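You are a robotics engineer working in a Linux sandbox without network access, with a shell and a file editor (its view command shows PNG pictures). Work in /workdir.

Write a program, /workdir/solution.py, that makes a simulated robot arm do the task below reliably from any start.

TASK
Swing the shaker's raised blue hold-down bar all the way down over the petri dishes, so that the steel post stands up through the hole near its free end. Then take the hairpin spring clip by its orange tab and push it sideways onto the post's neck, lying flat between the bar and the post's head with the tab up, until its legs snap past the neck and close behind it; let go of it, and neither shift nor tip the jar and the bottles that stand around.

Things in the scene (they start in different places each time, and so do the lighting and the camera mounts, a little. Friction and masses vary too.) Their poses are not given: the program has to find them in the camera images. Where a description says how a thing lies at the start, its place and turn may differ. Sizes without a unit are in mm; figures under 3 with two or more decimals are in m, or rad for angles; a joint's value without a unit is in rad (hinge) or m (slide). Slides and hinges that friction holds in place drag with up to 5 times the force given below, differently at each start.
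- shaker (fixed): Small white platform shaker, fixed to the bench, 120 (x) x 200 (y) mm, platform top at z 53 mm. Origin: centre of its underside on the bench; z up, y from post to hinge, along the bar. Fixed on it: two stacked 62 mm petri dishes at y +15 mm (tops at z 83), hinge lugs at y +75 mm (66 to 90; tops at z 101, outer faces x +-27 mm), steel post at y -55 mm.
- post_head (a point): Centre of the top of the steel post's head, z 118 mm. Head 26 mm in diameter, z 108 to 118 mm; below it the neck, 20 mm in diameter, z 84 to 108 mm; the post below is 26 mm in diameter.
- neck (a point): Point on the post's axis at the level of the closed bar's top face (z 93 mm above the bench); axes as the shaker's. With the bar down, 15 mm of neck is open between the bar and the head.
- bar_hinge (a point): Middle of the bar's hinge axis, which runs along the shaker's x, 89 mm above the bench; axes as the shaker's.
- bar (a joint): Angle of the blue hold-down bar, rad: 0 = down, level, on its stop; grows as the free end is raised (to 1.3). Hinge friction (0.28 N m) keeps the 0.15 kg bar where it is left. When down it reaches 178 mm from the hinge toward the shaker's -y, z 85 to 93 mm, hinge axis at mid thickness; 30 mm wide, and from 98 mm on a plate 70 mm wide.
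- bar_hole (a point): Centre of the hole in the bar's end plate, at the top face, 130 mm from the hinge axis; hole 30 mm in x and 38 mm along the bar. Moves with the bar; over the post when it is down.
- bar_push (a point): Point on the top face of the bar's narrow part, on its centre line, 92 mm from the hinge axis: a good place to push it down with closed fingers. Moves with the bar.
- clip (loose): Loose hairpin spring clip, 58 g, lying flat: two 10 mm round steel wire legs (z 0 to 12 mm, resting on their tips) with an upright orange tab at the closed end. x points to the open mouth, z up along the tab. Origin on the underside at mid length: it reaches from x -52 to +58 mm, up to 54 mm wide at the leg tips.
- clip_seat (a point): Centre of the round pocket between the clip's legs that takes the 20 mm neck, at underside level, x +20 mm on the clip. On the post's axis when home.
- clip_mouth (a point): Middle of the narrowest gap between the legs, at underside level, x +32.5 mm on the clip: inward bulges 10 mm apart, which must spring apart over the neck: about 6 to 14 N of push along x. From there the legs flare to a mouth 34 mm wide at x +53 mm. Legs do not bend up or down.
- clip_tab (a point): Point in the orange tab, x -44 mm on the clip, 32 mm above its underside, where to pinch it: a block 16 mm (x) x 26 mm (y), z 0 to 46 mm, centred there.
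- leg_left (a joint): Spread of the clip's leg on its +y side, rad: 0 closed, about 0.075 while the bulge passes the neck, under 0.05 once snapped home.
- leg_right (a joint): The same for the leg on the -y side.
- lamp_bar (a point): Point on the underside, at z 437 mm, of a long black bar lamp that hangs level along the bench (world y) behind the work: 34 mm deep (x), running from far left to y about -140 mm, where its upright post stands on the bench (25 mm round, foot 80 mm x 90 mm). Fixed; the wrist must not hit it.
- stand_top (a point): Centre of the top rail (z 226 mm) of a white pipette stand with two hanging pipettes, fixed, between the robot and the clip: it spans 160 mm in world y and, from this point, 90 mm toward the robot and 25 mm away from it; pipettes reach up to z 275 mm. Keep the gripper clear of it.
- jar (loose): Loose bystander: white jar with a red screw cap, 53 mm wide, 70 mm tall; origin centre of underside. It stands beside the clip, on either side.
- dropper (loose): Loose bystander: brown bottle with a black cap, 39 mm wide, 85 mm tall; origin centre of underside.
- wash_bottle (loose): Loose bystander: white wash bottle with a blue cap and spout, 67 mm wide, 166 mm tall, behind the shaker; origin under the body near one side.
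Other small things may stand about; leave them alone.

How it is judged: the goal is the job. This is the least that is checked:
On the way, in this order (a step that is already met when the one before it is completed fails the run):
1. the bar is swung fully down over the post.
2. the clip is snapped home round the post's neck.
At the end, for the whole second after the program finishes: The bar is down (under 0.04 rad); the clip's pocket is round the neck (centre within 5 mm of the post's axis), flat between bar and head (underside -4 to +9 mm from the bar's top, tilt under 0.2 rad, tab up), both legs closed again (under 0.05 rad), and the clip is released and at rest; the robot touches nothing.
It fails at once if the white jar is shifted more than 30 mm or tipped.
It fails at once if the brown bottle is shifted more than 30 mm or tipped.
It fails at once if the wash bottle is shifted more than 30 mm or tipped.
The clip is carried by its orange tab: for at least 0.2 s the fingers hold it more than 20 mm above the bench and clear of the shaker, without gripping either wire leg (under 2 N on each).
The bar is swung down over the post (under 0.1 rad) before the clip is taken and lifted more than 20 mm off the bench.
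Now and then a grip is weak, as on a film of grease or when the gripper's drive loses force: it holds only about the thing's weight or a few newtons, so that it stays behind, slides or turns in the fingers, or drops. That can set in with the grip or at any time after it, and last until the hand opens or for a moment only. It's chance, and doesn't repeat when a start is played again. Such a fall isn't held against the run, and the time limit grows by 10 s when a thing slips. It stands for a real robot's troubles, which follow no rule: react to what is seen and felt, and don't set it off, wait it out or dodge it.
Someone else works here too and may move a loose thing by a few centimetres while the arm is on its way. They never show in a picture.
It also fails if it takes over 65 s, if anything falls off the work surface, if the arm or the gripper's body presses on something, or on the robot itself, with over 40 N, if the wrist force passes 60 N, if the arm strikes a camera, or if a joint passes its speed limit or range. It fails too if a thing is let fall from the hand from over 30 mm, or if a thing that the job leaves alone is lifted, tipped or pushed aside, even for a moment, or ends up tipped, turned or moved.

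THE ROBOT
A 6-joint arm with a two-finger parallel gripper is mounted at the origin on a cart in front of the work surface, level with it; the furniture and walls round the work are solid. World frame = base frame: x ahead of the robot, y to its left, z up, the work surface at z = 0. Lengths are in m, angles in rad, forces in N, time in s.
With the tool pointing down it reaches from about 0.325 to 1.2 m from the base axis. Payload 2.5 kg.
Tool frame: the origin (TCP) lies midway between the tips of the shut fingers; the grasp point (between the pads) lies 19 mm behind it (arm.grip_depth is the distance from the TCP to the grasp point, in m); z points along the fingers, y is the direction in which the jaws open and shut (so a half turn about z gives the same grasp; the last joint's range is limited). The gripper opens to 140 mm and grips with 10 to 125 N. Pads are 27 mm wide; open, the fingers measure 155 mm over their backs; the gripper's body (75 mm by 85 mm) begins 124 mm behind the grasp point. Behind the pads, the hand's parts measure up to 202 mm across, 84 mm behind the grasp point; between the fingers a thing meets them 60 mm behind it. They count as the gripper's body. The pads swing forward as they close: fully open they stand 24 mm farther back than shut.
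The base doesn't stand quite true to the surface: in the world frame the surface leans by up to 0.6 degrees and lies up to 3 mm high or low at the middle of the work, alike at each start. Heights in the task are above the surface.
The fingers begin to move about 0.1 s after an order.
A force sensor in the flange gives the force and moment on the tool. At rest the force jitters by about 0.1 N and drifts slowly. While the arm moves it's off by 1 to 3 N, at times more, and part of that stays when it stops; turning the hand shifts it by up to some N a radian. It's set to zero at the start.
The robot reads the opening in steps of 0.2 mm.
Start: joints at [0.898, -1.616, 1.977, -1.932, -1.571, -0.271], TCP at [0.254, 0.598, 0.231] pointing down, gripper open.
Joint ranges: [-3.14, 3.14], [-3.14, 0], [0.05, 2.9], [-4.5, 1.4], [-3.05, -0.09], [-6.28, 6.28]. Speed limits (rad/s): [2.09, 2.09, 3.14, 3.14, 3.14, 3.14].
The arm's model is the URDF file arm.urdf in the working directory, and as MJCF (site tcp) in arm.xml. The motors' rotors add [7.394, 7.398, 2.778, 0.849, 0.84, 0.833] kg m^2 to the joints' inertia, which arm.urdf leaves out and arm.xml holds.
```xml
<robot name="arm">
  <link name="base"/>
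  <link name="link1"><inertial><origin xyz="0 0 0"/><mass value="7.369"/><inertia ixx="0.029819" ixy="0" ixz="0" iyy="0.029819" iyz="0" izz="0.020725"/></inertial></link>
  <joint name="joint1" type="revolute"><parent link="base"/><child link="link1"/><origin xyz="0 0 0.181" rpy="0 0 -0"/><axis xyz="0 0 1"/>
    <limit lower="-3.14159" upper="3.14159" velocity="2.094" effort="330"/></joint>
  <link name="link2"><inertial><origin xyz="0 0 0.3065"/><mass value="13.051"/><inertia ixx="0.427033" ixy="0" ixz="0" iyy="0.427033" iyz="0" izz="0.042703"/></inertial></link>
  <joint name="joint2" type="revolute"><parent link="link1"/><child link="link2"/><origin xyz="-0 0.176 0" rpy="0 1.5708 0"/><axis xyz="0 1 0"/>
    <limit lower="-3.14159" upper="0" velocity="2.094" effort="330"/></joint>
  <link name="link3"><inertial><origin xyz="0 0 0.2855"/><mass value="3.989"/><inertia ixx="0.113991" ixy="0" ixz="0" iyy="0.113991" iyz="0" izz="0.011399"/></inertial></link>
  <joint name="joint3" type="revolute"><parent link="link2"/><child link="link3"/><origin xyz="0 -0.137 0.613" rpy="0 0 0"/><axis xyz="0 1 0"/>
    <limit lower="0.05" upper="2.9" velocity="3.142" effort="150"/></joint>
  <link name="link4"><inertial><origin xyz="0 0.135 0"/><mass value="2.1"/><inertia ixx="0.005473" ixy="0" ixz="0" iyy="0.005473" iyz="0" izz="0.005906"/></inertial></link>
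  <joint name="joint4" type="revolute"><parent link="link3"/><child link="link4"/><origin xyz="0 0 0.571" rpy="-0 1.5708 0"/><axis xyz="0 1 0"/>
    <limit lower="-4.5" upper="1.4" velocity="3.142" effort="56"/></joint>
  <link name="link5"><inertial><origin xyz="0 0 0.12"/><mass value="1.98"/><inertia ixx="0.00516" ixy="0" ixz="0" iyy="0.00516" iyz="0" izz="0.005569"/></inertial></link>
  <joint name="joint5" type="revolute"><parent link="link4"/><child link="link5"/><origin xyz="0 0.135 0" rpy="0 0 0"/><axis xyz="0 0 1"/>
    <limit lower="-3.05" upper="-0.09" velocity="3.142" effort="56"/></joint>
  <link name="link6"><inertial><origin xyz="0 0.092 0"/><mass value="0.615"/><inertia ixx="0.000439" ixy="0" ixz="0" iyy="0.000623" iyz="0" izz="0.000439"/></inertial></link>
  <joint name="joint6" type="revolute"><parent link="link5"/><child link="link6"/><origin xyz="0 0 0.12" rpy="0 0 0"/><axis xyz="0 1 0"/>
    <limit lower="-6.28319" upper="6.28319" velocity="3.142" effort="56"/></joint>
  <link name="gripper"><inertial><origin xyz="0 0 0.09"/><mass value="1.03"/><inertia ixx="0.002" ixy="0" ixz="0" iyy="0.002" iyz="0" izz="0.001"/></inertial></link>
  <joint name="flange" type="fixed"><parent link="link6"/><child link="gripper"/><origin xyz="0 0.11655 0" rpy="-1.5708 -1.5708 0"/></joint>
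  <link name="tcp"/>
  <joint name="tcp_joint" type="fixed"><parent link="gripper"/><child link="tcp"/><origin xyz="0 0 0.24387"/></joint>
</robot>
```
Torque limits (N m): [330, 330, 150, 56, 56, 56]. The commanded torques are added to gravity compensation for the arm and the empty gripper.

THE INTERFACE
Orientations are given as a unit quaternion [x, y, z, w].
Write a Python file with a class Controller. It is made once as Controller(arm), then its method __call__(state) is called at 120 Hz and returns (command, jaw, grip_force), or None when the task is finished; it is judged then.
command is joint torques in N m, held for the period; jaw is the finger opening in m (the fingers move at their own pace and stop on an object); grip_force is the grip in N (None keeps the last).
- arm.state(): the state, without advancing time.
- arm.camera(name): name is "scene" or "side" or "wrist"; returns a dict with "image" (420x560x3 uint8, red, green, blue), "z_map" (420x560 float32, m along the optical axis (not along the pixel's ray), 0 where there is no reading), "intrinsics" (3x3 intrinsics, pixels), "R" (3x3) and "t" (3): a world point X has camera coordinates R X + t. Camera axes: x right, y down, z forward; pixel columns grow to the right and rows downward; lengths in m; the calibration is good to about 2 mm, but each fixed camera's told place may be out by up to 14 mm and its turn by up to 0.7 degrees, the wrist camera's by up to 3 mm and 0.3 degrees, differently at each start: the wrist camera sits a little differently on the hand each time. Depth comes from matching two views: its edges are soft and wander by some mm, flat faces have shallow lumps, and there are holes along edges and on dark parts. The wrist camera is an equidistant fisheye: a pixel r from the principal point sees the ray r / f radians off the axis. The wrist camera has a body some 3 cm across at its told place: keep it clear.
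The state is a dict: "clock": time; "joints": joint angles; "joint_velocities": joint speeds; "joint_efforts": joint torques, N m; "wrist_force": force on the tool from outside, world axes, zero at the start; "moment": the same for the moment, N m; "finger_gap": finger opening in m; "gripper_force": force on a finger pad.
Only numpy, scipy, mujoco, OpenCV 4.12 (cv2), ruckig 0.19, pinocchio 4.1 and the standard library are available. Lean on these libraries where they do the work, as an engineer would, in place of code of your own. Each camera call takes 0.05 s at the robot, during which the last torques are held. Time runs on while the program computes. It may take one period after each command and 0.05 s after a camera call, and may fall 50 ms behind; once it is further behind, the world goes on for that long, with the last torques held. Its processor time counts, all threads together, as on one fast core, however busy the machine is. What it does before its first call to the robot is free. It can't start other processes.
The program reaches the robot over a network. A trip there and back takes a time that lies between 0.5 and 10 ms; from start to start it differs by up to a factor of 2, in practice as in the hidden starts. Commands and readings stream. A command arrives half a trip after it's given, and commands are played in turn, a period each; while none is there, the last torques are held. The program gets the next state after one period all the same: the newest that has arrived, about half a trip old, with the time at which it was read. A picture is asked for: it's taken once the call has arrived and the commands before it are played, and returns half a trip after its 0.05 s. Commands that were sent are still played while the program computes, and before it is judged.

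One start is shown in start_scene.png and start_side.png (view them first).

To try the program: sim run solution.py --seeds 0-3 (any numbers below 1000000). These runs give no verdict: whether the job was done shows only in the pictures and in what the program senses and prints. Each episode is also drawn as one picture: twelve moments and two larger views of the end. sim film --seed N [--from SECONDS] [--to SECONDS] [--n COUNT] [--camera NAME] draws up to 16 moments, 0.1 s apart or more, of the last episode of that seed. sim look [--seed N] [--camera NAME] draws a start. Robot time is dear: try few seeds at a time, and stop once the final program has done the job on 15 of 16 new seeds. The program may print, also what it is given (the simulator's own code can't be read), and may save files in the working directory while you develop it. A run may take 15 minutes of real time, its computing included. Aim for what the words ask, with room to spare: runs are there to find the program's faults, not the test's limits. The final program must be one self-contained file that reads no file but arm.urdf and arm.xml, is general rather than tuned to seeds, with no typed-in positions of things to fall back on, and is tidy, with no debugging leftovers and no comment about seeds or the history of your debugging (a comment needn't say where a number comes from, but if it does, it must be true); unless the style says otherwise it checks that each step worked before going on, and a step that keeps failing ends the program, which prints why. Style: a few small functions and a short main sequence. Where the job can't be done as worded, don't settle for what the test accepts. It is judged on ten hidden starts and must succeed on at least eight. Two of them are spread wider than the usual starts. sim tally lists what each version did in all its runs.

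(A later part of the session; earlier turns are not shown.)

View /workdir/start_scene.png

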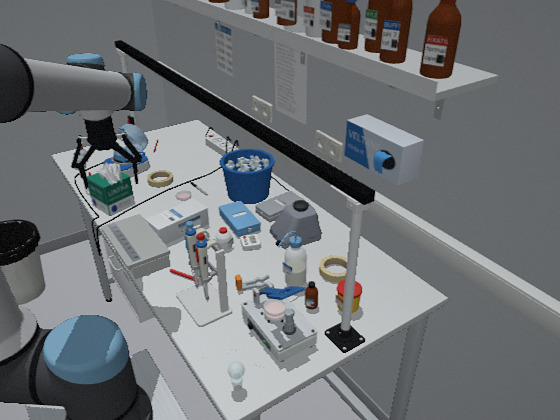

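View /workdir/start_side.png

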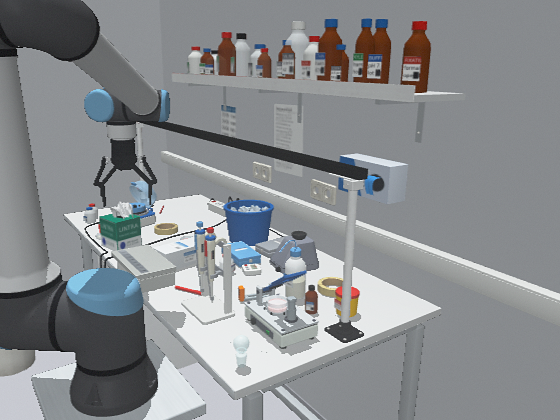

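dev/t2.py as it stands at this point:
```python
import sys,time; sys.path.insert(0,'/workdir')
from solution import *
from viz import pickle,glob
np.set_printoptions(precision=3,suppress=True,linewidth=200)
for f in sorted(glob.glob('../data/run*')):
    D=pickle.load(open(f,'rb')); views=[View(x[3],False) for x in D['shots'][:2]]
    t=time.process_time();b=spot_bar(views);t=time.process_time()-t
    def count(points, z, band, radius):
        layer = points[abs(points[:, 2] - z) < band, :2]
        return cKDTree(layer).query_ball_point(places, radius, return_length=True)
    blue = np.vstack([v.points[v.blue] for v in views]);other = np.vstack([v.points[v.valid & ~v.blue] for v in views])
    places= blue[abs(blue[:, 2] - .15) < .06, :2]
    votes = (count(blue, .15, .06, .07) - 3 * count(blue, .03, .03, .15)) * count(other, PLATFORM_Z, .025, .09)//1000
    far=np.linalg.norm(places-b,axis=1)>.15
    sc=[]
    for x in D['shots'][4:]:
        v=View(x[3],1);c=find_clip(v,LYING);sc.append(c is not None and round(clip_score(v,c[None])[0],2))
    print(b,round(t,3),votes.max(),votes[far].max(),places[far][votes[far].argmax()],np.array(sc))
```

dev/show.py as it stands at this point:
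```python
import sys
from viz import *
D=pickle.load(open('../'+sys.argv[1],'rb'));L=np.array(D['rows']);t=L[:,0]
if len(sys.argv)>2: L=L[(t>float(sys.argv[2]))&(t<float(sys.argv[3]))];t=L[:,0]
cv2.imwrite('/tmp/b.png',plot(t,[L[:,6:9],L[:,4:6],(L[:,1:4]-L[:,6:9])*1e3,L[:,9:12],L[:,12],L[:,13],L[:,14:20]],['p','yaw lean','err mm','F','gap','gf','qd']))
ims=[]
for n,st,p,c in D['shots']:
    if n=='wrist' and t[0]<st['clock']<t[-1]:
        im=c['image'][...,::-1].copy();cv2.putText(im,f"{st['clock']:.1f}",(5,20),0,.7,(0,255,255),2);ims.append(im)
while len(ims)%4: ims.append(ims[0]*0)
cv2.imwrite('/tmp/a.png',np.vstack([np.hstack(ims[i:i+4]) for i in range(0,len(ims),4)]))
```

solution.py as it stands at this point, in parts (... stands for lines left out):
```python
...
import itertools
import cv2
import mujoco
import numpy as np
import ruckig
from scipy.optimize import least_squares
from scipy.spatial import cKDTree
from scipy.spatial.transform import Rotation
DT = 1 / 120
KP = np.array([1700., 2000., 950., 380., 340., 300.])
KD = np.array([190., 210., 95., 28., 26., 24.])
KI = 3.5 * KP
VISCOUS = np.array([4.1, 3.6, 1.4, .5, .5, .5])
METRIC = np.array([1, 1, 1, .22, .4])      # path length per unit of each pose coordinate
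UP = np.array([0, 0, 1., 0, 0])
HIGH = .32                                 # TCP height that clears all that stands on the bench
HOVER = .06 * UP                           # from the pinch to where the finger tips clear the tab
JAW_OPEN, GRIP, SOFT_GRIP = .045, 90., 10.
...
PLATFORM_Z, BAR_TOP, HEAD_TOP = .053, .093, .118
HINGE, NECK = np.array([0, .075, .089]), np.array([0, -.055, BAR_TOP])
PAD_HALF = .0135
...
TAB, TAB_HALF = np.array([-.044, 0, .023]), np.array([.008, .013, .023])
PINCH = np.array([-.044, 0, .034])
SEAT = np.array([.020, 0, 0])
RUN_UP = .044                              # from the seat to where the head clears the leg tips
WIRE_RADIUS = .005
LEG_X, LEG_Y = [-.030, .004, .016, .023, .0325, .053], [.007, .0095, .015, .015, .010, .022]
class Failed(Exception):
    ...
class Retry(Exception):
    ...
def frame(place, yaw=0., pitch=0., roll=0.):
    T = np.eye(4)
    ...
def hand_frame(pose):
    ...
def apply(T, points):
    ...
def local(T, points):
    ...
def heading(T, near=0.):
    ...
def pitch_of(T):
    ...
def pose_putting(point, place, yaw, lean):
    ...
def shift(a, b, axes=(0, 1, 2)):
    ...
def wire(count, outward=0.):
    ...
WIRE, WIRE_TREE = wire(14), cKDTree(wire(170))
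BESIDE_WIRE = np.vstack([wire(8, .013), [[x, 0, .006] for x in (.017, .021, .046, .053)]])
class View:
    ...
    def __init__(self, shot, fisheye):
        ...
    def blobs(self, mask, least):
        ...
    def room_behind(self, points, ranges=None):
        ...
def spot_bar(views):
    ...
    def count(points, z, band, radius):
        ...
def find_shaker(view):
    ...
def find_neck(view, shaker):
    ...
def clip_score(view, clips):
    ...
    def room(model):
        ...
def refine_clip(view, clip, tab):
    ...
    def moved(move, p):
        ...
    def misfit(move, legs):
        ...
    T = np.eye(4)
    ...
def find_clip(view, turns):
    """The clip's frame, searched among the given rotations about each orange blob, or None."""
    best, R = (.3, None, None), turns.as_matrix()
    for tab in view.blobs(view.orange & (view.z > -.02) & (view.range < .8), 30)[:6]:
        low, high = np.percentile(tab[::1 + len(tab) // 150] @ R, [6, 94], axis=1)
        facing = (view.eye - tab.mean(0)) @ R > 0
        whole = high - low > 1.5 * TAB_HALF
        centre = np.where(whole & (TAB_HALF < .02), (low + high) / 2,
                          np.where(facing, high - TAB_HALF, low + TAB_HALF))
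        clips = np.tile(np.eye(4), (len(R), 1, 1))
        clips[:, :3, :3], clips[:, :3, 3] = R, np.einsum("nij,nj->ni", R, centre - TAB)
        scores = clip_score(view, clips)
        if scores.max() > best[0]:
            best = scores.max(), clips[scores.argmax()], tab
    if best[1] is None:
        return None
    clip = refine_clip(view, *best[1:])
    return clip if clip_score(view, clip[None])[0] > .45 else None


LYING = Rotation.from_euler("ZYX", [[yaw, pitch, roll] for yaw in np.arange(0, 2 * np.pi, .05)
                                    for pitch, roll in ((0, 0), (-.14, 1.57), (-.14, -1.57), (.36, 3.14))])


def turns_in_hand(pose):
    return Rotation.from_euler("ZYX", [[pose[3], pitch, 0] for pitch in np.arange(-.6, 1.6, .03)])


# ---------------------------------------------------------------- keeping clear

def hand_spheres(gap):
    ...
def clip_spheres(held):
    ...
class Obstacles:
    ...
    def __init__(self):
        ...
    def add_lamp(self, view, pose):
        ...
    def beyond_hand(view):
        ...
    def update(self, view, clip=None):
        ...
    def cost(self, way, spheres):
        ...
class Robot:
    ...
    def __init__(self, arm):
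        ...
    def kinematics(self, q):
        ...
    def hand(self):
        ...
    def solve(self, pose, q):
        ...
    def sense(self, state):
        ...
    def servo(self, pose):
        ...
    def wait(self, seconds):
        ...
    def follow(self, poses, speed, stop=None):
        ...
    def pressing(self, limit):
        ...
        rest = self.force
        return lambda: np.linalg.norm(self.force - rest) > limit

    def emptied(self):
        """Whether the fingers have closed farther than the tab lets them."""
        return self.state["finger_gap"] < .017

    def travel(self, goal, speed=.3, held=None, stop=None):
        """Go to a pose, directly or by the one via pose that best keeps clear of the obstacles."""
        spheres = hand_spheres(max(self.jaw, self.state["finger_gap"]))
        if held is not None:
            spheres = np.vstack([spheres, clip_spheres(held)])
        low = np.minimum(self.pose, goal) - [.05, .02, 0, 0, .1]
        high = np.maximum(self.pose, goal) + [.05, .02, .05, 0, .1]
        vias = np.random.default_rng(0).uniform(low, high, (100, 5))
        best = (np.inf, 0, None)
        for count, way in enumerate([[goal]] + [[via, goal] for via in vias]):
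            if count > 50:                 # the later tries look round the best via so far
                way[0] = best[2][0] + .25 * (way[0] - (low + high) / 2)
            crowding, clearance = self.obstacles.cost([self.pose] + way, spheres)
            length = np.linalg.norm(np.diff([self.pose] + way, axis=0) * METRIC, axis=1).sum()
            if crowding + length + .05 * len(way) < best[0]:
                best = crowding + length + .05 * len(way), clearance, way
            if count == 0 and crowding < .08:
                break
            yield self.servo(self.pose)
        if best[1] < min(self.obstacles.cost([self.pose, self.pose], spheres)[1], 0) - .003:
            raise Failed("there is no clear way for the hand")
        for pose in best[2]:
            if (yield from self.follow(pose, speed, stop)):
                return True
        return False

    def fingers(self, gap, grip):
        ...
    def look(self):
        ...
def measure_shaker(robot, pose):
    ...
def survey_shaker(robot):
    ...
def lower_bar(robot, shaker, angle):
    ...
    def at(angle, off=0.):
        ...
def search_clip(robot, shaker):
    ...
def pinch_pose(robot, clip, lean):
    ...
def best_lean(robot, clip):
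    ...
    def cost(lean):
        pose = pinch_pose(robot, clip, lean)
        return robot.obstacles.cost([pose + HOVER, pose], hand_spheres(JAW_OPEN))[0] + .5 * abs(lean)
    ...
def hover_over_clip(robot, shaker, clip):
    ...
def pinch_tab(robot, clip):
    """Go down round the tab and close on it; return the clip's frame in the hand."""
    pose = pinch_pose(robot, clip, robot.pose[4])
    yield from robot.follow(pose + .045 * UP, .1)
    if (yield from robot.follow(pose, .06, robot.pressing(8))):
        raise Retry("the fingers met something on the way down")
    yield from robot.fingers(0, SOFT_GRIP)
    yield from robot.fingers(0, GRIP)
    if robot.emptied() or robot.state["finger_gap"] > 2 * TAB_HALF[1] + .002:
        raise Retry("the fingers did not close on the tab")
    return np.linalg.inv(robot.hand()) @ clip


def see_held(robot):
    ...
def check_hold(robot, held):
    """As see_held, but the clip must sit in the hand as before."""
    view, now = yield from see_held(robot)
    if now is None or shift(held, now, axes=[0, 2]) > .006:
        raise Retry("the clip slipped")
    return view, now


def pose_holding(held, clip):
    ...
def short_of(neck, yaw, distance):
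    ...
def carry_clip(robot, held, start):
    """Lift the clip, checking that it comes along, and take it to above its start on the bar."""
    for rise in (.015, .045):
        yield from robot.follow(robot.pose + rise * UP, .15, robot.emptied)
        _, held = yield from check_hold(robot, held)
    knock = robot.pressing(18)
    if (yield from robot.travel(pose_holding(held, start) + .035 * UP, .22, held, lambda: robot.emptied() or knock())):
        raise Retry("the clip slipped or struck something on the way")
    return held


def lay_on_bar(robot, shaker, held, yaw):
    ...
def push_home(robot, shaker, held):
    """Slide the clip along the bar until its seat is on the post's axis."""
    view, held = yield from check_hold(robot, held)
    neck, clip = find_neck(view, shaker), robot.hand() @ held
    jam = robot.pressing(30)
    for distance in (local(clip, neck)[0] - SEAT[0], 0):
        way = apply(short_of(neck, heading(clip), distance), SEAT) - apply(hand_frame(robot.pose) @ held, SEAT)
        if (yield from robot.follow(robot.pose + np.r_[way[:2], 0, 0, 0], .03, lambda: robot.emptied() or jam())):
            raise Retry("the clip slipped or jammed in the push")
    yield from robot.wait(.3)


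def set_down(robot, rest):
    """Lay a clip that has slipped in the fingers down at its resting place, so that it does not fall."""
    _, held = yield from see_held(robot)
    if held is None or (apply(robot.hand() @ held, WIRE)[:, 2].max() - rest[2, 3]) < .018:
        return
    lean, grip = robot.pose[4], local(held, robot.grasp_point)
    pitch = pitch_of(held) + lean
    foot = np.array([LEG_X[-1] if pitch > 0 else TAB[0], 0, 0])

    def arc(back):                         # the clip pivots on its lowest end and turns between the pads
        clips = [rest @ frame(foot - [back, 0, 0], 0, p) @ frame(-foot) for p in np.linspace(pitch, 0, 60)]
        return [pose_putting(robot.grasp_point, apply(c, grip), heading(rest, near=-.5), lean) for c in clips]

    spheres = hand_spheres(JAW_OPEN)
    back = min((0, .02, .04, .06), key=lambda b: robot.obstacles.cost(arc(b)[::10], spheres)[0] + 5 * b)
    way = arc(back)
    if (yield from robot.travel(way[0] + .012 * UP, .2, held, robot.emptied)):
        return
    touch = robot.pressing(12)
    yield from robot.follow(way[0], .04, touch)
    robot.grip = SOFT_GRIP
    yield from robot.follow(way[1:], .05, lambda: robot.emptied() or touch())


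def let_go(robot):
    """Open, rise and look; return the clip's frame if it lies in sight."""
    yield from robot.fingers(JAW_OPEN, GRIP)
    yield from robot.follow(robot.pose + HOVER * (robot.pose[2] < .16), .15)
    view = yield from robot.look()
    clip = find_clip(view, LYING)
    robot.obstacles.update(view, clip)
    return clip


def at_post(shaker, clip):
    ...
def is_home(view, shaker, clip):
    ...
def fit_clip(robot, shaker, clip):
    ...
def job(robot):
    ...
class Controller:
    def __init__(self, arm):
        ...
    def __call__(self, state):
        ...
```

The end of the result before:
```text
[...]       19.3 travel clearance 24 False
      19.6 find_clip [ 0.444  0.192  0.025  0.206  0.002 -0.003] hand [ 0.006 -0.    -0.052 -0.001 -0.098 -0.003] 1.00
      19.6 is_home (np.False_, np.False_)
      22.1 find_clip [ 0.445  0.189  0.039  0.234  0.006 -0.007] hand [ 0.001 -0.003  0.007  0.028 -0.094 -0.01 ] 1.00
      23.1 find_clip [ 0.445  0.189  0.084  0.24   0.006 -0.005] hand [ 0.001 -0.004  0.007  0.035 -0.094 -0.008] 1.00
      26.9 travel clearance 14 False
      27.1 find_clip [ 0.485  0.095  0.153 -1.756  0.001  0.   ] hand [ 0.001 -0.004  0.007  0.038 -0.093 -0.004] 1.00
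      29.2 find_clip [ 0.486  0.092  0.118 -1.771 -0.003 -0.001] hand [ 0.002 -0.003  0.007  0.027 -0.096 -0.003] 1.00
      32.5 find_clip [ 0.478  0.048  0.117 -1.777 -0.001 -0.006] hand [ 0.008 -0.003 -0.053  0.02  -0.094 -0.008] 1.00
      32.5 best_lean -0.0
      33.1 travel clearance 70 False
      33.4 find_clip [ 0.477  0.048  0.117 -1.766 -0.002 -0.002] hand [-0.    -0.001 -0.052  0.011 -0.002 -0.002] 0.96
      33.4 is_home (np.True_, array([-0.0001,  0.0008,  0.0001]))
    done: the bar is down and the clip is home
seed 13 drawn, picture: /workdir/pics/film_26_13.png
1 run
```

```bash
cd /workdir; python - <<'E'
s=open('solution.py').read()
def r(a,b):
    global s
    assert s.count(a)==1,a
    s=s.replace(a,b)
r('''    yield from robot.follow(robot.pose + HOVER * (robot.pose[2] < .16), .15)
''','''    above = robot.pose + HOVER
    if robot.pose[2] < HOVER[2] or robot.obstacles.cost([above, above], hand_spheres(JAW_OPEN))[1] > .008:
        yield from robot.follow(above, .15)
''')
r('"""Open, rise and look;','"""Open, rise if the lamp leaves room, and look;')
a=s.index('LYING = '); b=s.index('def turns_in_hand')
s=s[:a]+'''# Pitch and roll of a loose clip: upright, propped on something, on either side, or upside down.
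RESTING = [(pitch, 0) for pitch in np.linspace(-.45, .45, 7)] + [(-.14, 1.57), (-.14, -1.57), (.36, 3.14)]
LYING = Rotation.from_euler("ZYX", [(yaw, *tilt) for yaw in np.arange(0, 2 * np.pi, .05) for tilt in RESTING])


'''+s[b:]
r('+ .5 * abs(lean)','+ .5 * abs(lean - pitch_of(clip))')
r('pitch = pitch_of(held) + lean','pitch = pitch_of(held) + lean - pitch_of(rest)')
r('tab[::1 + len(tab) // 150] @ R','tab[::1 + len(tab) // 80] @ R')
open('solution.py','w').write(s)
E
cd dev; time python t2.py; cd ..
(cat solution.py dev/tail.py; cat <<'E'
_n=[0]; _bl=best_lean; _cc=carry_clip
def best_lean(r,c): return -.3 if _n[0]==0 else _bl(r,c)
def carry_clip(robot, held, start):
    if _n[0]: return (yield from _cc(robot, held, start))
    _n[0]=1
    yield from robot.follow(robot.pose + .09*UP, .15)
    yield from robot.follow(robot.pose + [-.02,0,0,0,.62], .15)
    raise Retry('emulated turn')
E
) > dev/wd.py; sim run dev/wd.py --seeds 7
```

```text
[ 0.45  -0.014] 0.036 1098 2 [0.848 0.779] [1. 1. 1. 1. 1. 1. 1. 1.]
[ 0.464 -0.013] 0.045 1181 3 [0.794 0.81 ] [1.   1.   1.   1.   1.   1.   0.96]
[0.46  0.029] 0.046 1249 2 [0.799 0.807] [1. 1. 1. 1. 1. 1. 1.]
[ 0.471 -0.015] 0.036 775 1 [ 0.052 -0.04 ] [1. 1. 1. 1. 1. 1. 1. 1.]
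[0.468 0.001] 0.034 1693 2 [ 0.058 -0.048] [1.   1.   0.96 1.   1.   0.95 1.   1.  ]
[ 0.437 -0.041] 0.034 2042 3 [0.919 0.755] [1.   1.   1.   1.   1.   0.96 1.   0.96]
[0.469 0.022] 0.038 788 28 [0.594 0.129] [1.   1.   1.   0.96 1.   1.   1.   1.  ]
[0.452 0.018] 0.026 1123 0 [0.832 0.787] [0.96 1.   1.   1.   0.96 0.95 0.96 1.  ]
[0.47 0.03] 0.025 222 2 [0.932 0.745] [1.   0.96 1.   1.   0.96 1.   1.   1.   1.  ]
[ 0.46  -0.001] 0.027 748 8 [0.618 0.224] [1.   1.   0.96 1.   1.   1.   1.   0.93 1.  ]
[ 0.475 -0.044] 0.039 666 12 [0.785 0.804] [1. 1. 1. 1. 1. 1. 1. 1.]
[ 0.423 -0.018] 0.037 1397 2 [0.614 0.191] [1.   1.   1.   1.   0.   0.   0.   1.   1.   1.   0.96 1.   0.96 1.   0.96]
[0.436 0.017] 0.042 1168 5 [ 0.031 -0.07 ] [1.   1.   1.   1.   1.   1.   0.93 1.   1.   1.   1.  ]
[0.473 0.007] 0.049 1324 2 [0.816 0.783] [1. 1. 1. 1. 1. 1. 1. 1. 1. 1. 1. 1. 1.]
seed 7: ran (39.33 s, 0.66 s of it while the program computed)
  peaks (forces smoothed over 0.04 s; joint_speed as a share of its limit): {'wrist_N': 29.43, 'joint_speed': 0.32}
  printed:
    data/run_1799221969.317.pkl
      4.0 find_shaker (array([ 0.465 ,  0.0444, -0.0017]), -0.206, 0.557)
      9.2 find_shaker (array([ 0.4649,  0.0443, -0.0016]), -0.198, -0.004)
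      11.1 travel clearance 54 False
      11.3 find_clip [ 0.495  0.345  0.021  1.025  0.006 -0.001] hand [ 0.065  0.07  -0.299  1.025  0.006 -0.001] 1.00
      13.1 travel clearance 42 False
      13.3 find_clip [0.497 0.344 0.022 1.016 0.004 0.007] hand [-0.02  -0.002 -0.048 -0.008  0.304  0.005] 1.00
    18.1 s: emulated turn
      18.4 find_clip [ 0.48   0.349  0.114  1.006  0.624 -0.008] hand [-0.003 -0.     0.008 -0.009  0.305 -0.004] 1.00
      20.4 travel clearance -7 False
      21.6 find_clip [0.474 0.306 0.023 1.002 0.006 0.001] hand [ 0.003  0.    -0.039 -0.012 -0.317  0.003] 1.00
      21.6 best_lean -0.0
      23.4 travel clearance -3 False
      23.7 find_clip [0.475 0.306 0.023 1.003 0.006 0.004] hand [-0.    -0.    -0.053  0.001  0.006  0.004] 1.00
      23.7 is_home (np.False_, np.False_)
      26.2 find_clip [0.476 0.305 0.037 1.016 0.007 0.005] hand [ 0.001 -0.001  0.007  0.013  0.007  0.005] 1.00
      27.1 find_clip [ 0.476  0.305  0.082  1.016  0.007 -0.005] hand [ 0.001 -0.001  0.007  0.013  0.007 -0.005] 1.00
      31.7 travel clearance 16 False
      32.0 find_clip [ 0.476  0.099  0.149 -1.767 -0.    -0.003] hand [ 0.001 -0.001  0.008  0.014  0.007 -0.003] 1.00
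      34.1 find_clip [ 0.476  0.095  0.116 -1.771 -0.001  0.007] hand [ 0.001 -0.001  0.007  0.012  0.006  0.008] 0.96
      37.3 find_clip [ 0.468  0.052  0.115 -1.777  0.007 -0.013] hand [-0.    -0.001 -0.053  0.006  0.013 -0.013] 1.00
      37.3 best_lean -0.0
      37.7 travel clearance 71 False
      37.9 find_clip [ 0.468  0.052  0.115 -1.782  0.006 -0.011] hand [ 0.     0.    -0.052 -0.006  0.006 -0.011] 1.00
      37.9 is_home (np.True_, array([-0.0002,  0.0008, -0.0001]))
    done: the bar is down and the clip is home
seed 7 drawn, picture: /workdir/pics/film_27_7.png
1 run

real	0m18.263s
user	0m18.478s
sys	0m0.548s
```

```bash
cd /workdir/dev; python show.py data/run_1799221969.317.pkl 17 24.5; sim film --seed 7 --from 18.5 --to 22.5 --n 12 --camera wrist
```

View /tmp/b.png

View /tmp/a.png

```text
picture: /workdir/dev/pics/part_0_7.png
```

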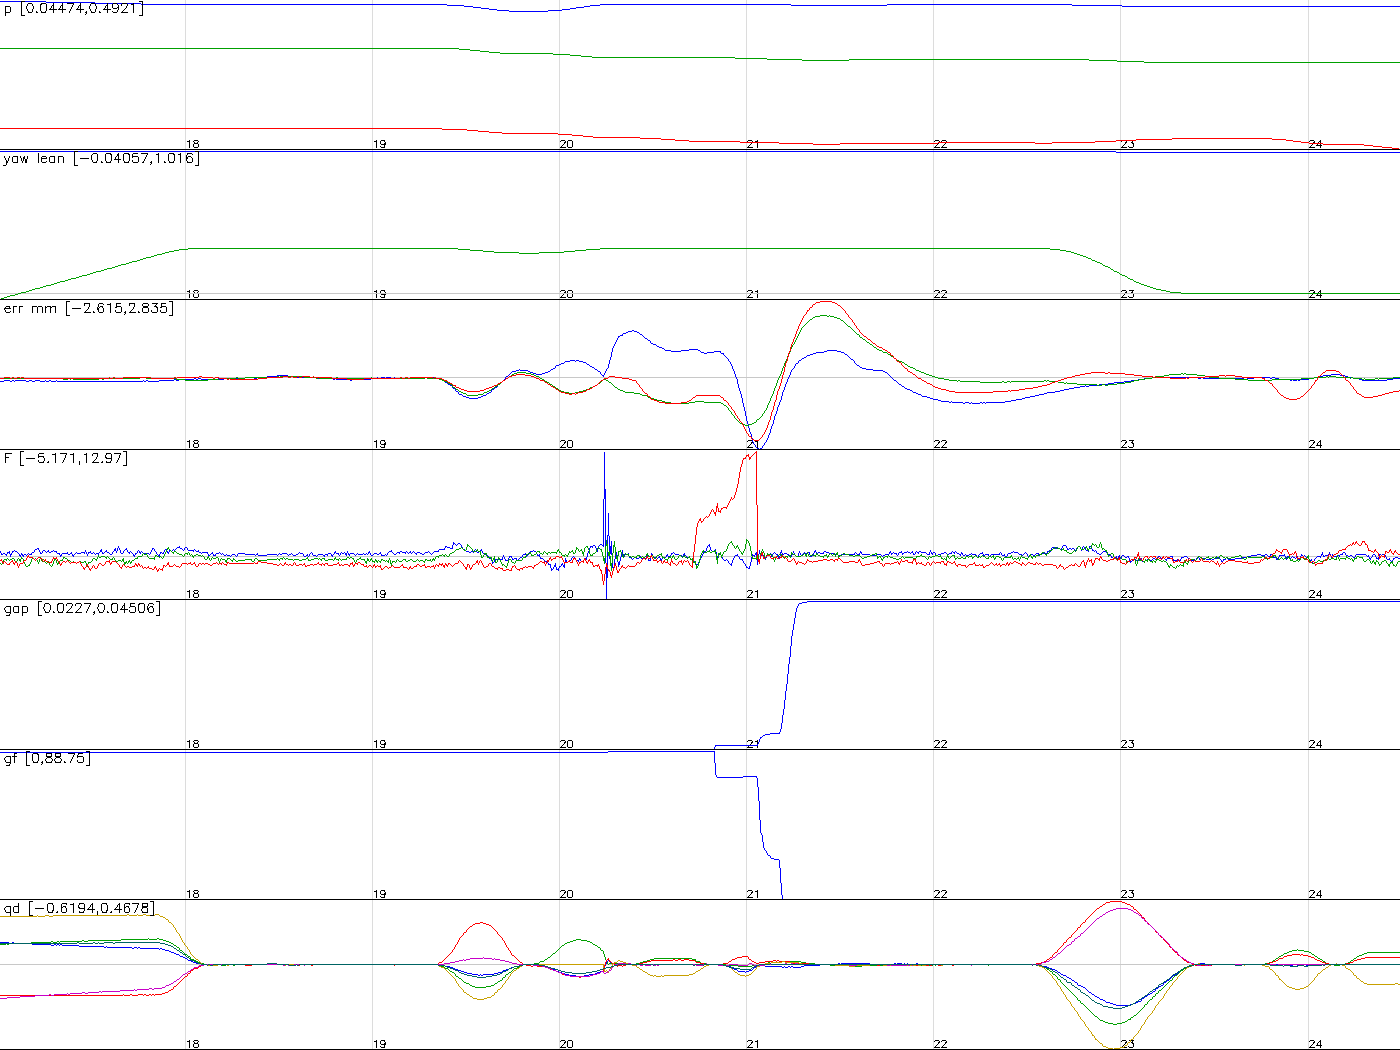

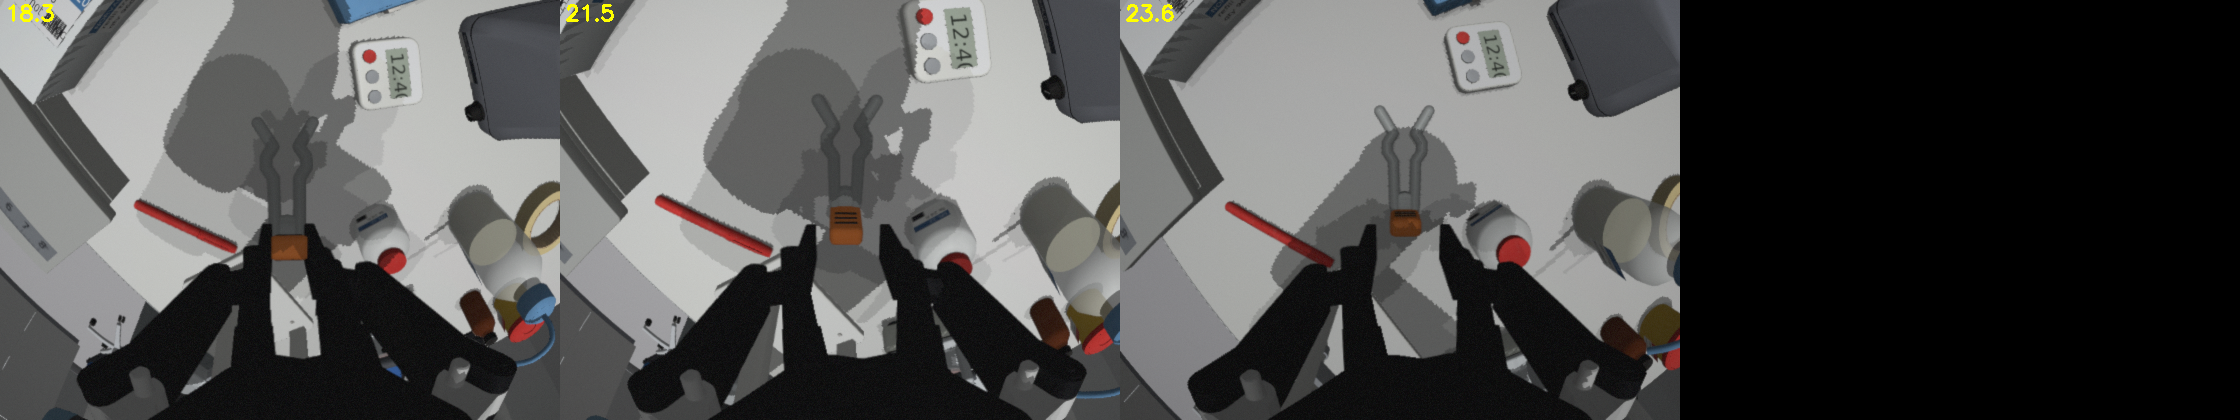

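```bash
cd /workdir; rm -rf dev/pics; python - <<'E'
s=open('solution.py').read()
a=s.index('    lean, grip = robot.pose[4]'); b=s.index('def let_go')
s=s[:a]+'''    grip, spheres = local(held, robot.grasp_point), hand_spheres(JAW_OPEN)

    def arc(lean, back):                   # the clip pivots on its lowest end and turns between the pads
        pitch = pitch_of(held) + lean - pitch_of(rest)
        foot = np.array([LEG_X[-1] if pitch > 0 else TAB[0], 0, 0])
        clips = [rest @ frame(foot - [back, 0, 0], 0, p) @ frame(-foot) for p in np.linspace(pitch, 0, 12)]
        return [pose_putting(robot.grasp_point, apply(c, grip), heading(rest, near=-.5), lean) for c in clips]

    def cost(choice):
        lean, back = choice
        return robot.obstacles.cost(arc(lean, back), spheres)[0] + 5 * back + .5 * abs(lean - robot.pose[4])

    way = arc(*min(itertools.product((robot.pose[4], .15, 0, -.15), (0, .025, .05)), key=cost))
    if (yield from robot.travel(way[0] + .012 * UP, .2, held, robot.emptied)):
        return
    yield from robot.follow(way[0], .04, robot.pressing(5))
    robot.grip = SOFT_GRIP
    yield from robot.wait(.5)
    hard = robot.pressing(15)
    yield from robot.follow(way[1:], .05, lambda: robot.emptied() or hard())


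'''+s[b:]
s=s.replace("spheres)[1], 0) - .003:","spheres)[1], 0) - .002:")
open('solution.py','w').write(s)
E
(cat solution.py dev/tail.py; cat <<'E'
_n=[0]; _bl=best_lean; _cc=carry_clip
def best_lean(r,c): return -.45 if _n[0]==0 else _bl(r,c)
def carry_clip(robot, held, start):
    if _n[0]: return (yield from _cc(robot, held, start))
    _n[0]=1
    yield from robot.follow(robot.pose + .09*UP, .15)
    yield from robot.follow(robot.pose + [-.02,0,0,0,.6], .15)
    raise Retry('emulated turn')
E
) > dev/wd.py; sim run dev/wd.py --seeds 7 | tee /tmp/o; cd dev; python show.py $(grep -o 'data/run.*pkl' /tmp/o) 17 26
```

View /tmp/b.png

```text
seed 7: ran (36.64 s, 0.44 s of it while the program computed)
  peaks (forces smoothed over 0.04 s; joint_speed as a share of its limit): {'wrist_N': 29.43, 'joint_speed': 0.32}
  printed:
    data/run_1799222092.006.pkl
      4.0 find_shaker (array([ 0.465 ,  0.0444, -0.0017]), -0.206, 0.557)
      9.2 find_shaker (array([ 0.4649,  0.0443, -0.0016]), -0.198, -0.004)
      11.1 travel clearance 54 False
      11.3 find_clip [ 0.495  0.345  0.021  1.025  0.006 -0.001] hand [ 0.065  0.07  -0.299  1.025  0.006 -0.001] 1.00
      13.2 travel clearance 18 False
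      13.4 find_clip [0.497 0.345 0.022 1.011 0.006 0.001] hand [-0.029 -0.001 -0.045 -0.015  0.456 -0.005] 1.00
    18.1 s: emulated turn
      19.7 find_clip [0.465 0.32  0.023 1.005 0.007 0.007] hand [-0.014 -0.003 -0.147 -0.007 -0.143  0.008] 1.00
      19.7 best_lean -0.0
      20.6 travel clearance 48 False
      20.9 find_clip [0.465 0.32  0.023 0.999 0.007 0.003] hand [ 0.     0.001 -0.052 -0.006  0.007  0.003] 0.96
      20.9 is_home (np.False_, np.False_)
      23.4 find_clip [ 0.467  0.32   0.037  1.022  0.008 -0.006] hand [ 0.001 -0.002  0.007  0.023  0.008 -0.006] 1.00
      24.3 find_clip [ 0.466  0.32   0.082  1.009  0.006 -0.003] hand [ 0.001 -0.001  0.007  0.009  0.006 -0.003] 1.00
      28.9 travel clearance 16 False
      29.1 find_clip [ 0.476  0.099  0.15  -1.767  0.001 -0.006] hand [ 0.001 -0.001  0.007  0.01   0.007 -0.005] 1.00
      31.2 find_clip [ 0.477  0.095  0.116 -1.786 -0.001 -0.007] hand [ 0.001  0.     0.007 -0.008  0.006 -0.007] 1.00
      34.6 find_clip [ 0.466  0.052  0.115 -1.753  0.006  0.002] hand [-0.    -0.002 -0.054  0.025  0.014  0.002] 0.96
      34.6 best_lean -0.0
      35.0 travel clearance 71 False
      35.2 find_clip [ 0.467  0.052  0.115 -1.766  0.007 -0.009] hand [ 0.     0.001 -0.052 -0.012  0.007 -0.009] 1.00
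      35.2 is_home (np.True_, array([-0.0001,  0.0006,  0.    ]))
    done: the bar is down and the clip is home
seed 7 drawn, picture: /workdir/pics/film_28_7.png
1 run
```

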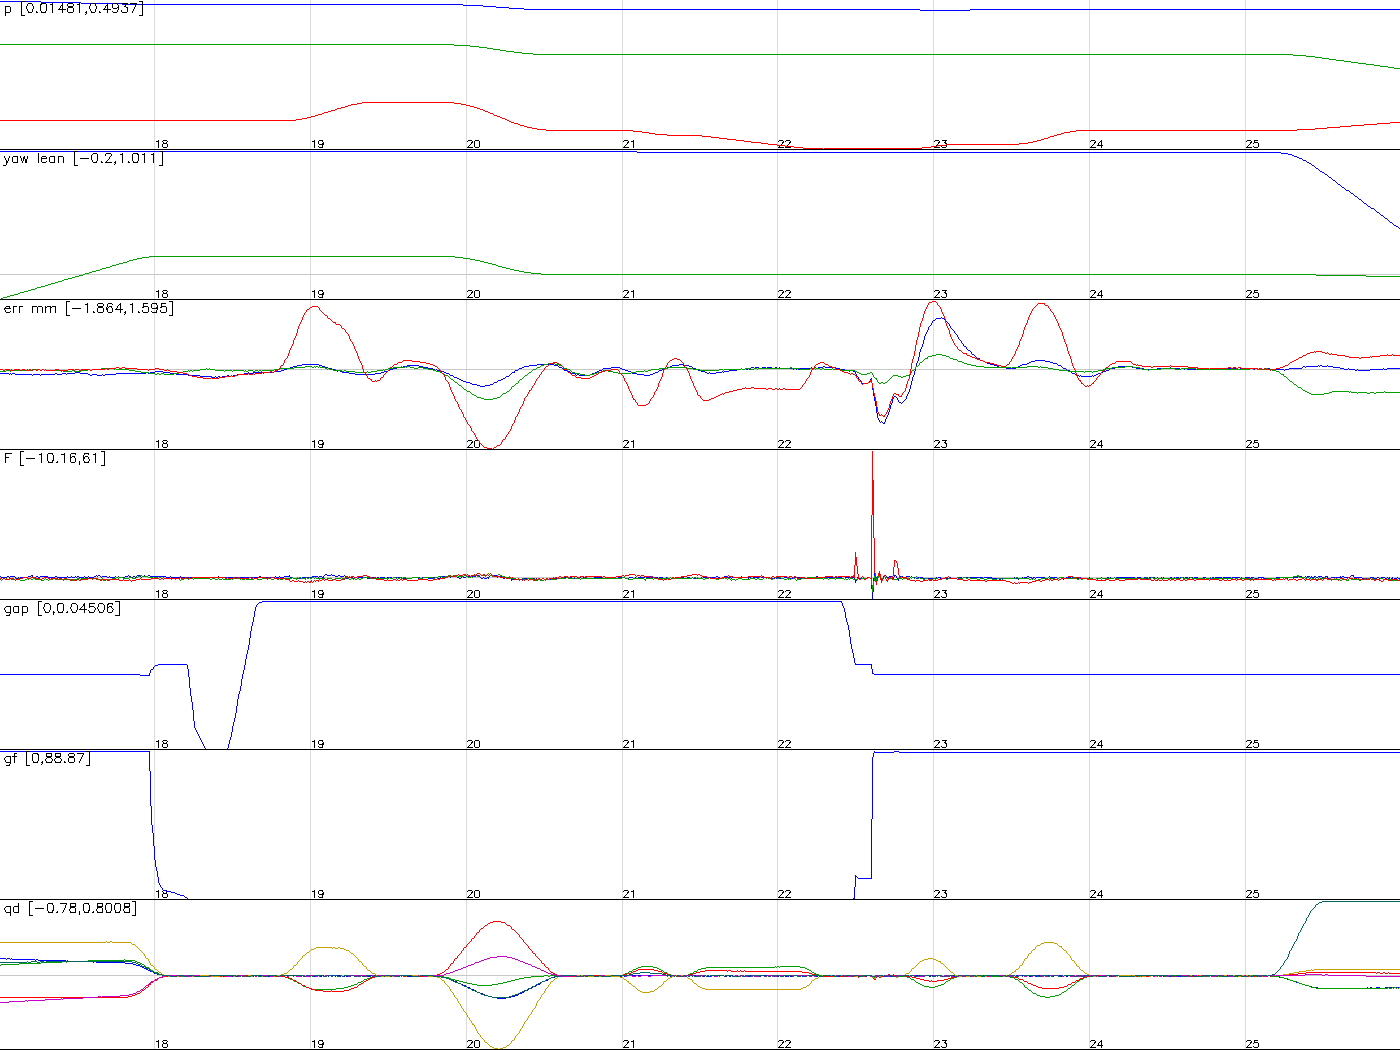

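```bash
cd /workdir; python - <<'E'
s=open('solution.py').read()
def r(a,b,n=1):
    global s
    assert s.count(a)==n,a
    s=s.replace(a,b)
r('''    yield from robot.fingers(0, GRIP)
''','''    for robot.grip in np.linspace(SOFT_GRIP, GRIP, 36):
        yield from robot.wait(DT)
    yield from robot.wait(.15)
''')
r('''    for robot.grip in np.linspace(SOFT_GRIP, GRIP, 36):
''','''    for grip in np.linspace(SOFT_GRIP, GRIP, 36):
        robot.grip = grip
''')
r('''    def travel(''','''    def losing_grip(self):
        return self.emptied() or self.state["gripper_force"] < GRIP / 2

    def travel(''')
r('rise * UP, .15, robot.emptied)','rise * UP, .15, robot.losing_grip)')
r('robot.emptied() or knock()','robot.losing_grip() or knock()')
r('robot.emptied() or jam()','robot.losing_grip() or jam()')
r('if now is None or shift(held','if now is None or robot.losing_grip() or shift(held')
open('solution.py','w').write(s)
E
(cat solution.py dev/tail.py; sed -n '/^_n=/,$p' dev/wd.py) > /tmp/wd.py; cp /tmp/wd.py dev/wd.py; sim run dev/wd.py --seeds 7 | tee /tmp/o; cd dev; python show.py $(grep -o 'data/run.*pkl' /tmp/o) 14 27
```

View /tmp/b.png

```text
seed 7: ran (39.08 s, 0.35 s of it while the program computed)
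  peaks (forces smoothed over 0.04 s; joint_speed as a share of its limit): {'wrist_N': 29.43, 'joint_speed': 0.32}
  printed:
    data/run_1799222208.565.pkl
      4.0 find_shaker (array([ 0.465 ,  0.0444, -0.0017]), -0.206, 0.557)
      9.2 find_shaker (array([ 0.4649,  0.0443, -0.0016]), -0.198, -0.004)
      11.1 travel clearance 54 False
      11.3 find_clip [ 0.495  0.345  0.021  1.025  0.006 -0.001] hand [ 0.065  0.07  -0.299  1.025  0.006 -0.001] 1.00
      13.2 travel clearance 18 False
      13.4 find_clip [0.498 0.345 0.022 1.016 0.003 0.004] hand [-0.029 -0.002 -0.045 -0.009  0.453  0.   ] 1.00
    18.4 s: emulated turn
      18.6 find_clip [ 0.481  0.349  0.115  1.008  0.608 -0.   ] hand [-0.005 -0.     0.009 -0.007  0.458  0.001] 1.00
      19.4 travel clearance 27 False
      22.7 find_clip [ 0.498  0.343  0.022  1.012  0.005 -0.001] hand [-0.001 -0.001 -0.052 -0.004  0.005 -0.002] 1.00
      22.7 best_lean -0.0
      23.0 travel clearance 57 False
      23.2 find_clip [0.498 0.343 0.022 1.012 0.006 0.003] hand [-0.     0.    -0.052 -0.001  0.006  0.003] 1.00
      23.2 is_home (np.False_, np.False_)
      26.0 find_clip [0.498 0.343 0.037 1.015 0.009 0.006] hand [ 0.    -0.001  0.008  0.003  0.009  0.006] 0.96
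      26.9 find_clip [ 0.499  0.343  0.082  1.023  0.007 -0.003] hand [ 0.    -0.001  0.008  0.011  0.007 -0.004] 1.00
      31.5 travel clearance 16 False
      31.8 find_clip [ 0.477  0.099  0.15  -1.779  0.001 -0.01 ] hand [ 0.    -0.     0.008  0.     0.008 -0.01 ] 1.00
      33.8 find_clip [ 0.476  0.096  0.116 -1.768  0.     0.002] hand [ 0.    -0.001  0.008  0.001  0.008  0.002] 1.00
      37.1 find_clip [ 0.466  0.052  0.115 -1.754  0.004 -0.008] hand [-0.    -0.002 -0.053  0.015  0.012 -0.008] 0.96
      37.1 best_lean -0.0
      37.4 travel clearance 71 False
      37.7 find_clip [ 0.468  0.052  0.115 -1.769  0.009 -0.011] hand [-0.     0.002 -0.052 -0.015  0.009 -0.011] 1.00
      37.7 is_home (np.True_, array([-0.0002,  0.0009, -0.0001]))
    done: the bar is down and the clip is home
seed 7 drawn, picture: /workdir/pics/film_29_7.png
1 run
```

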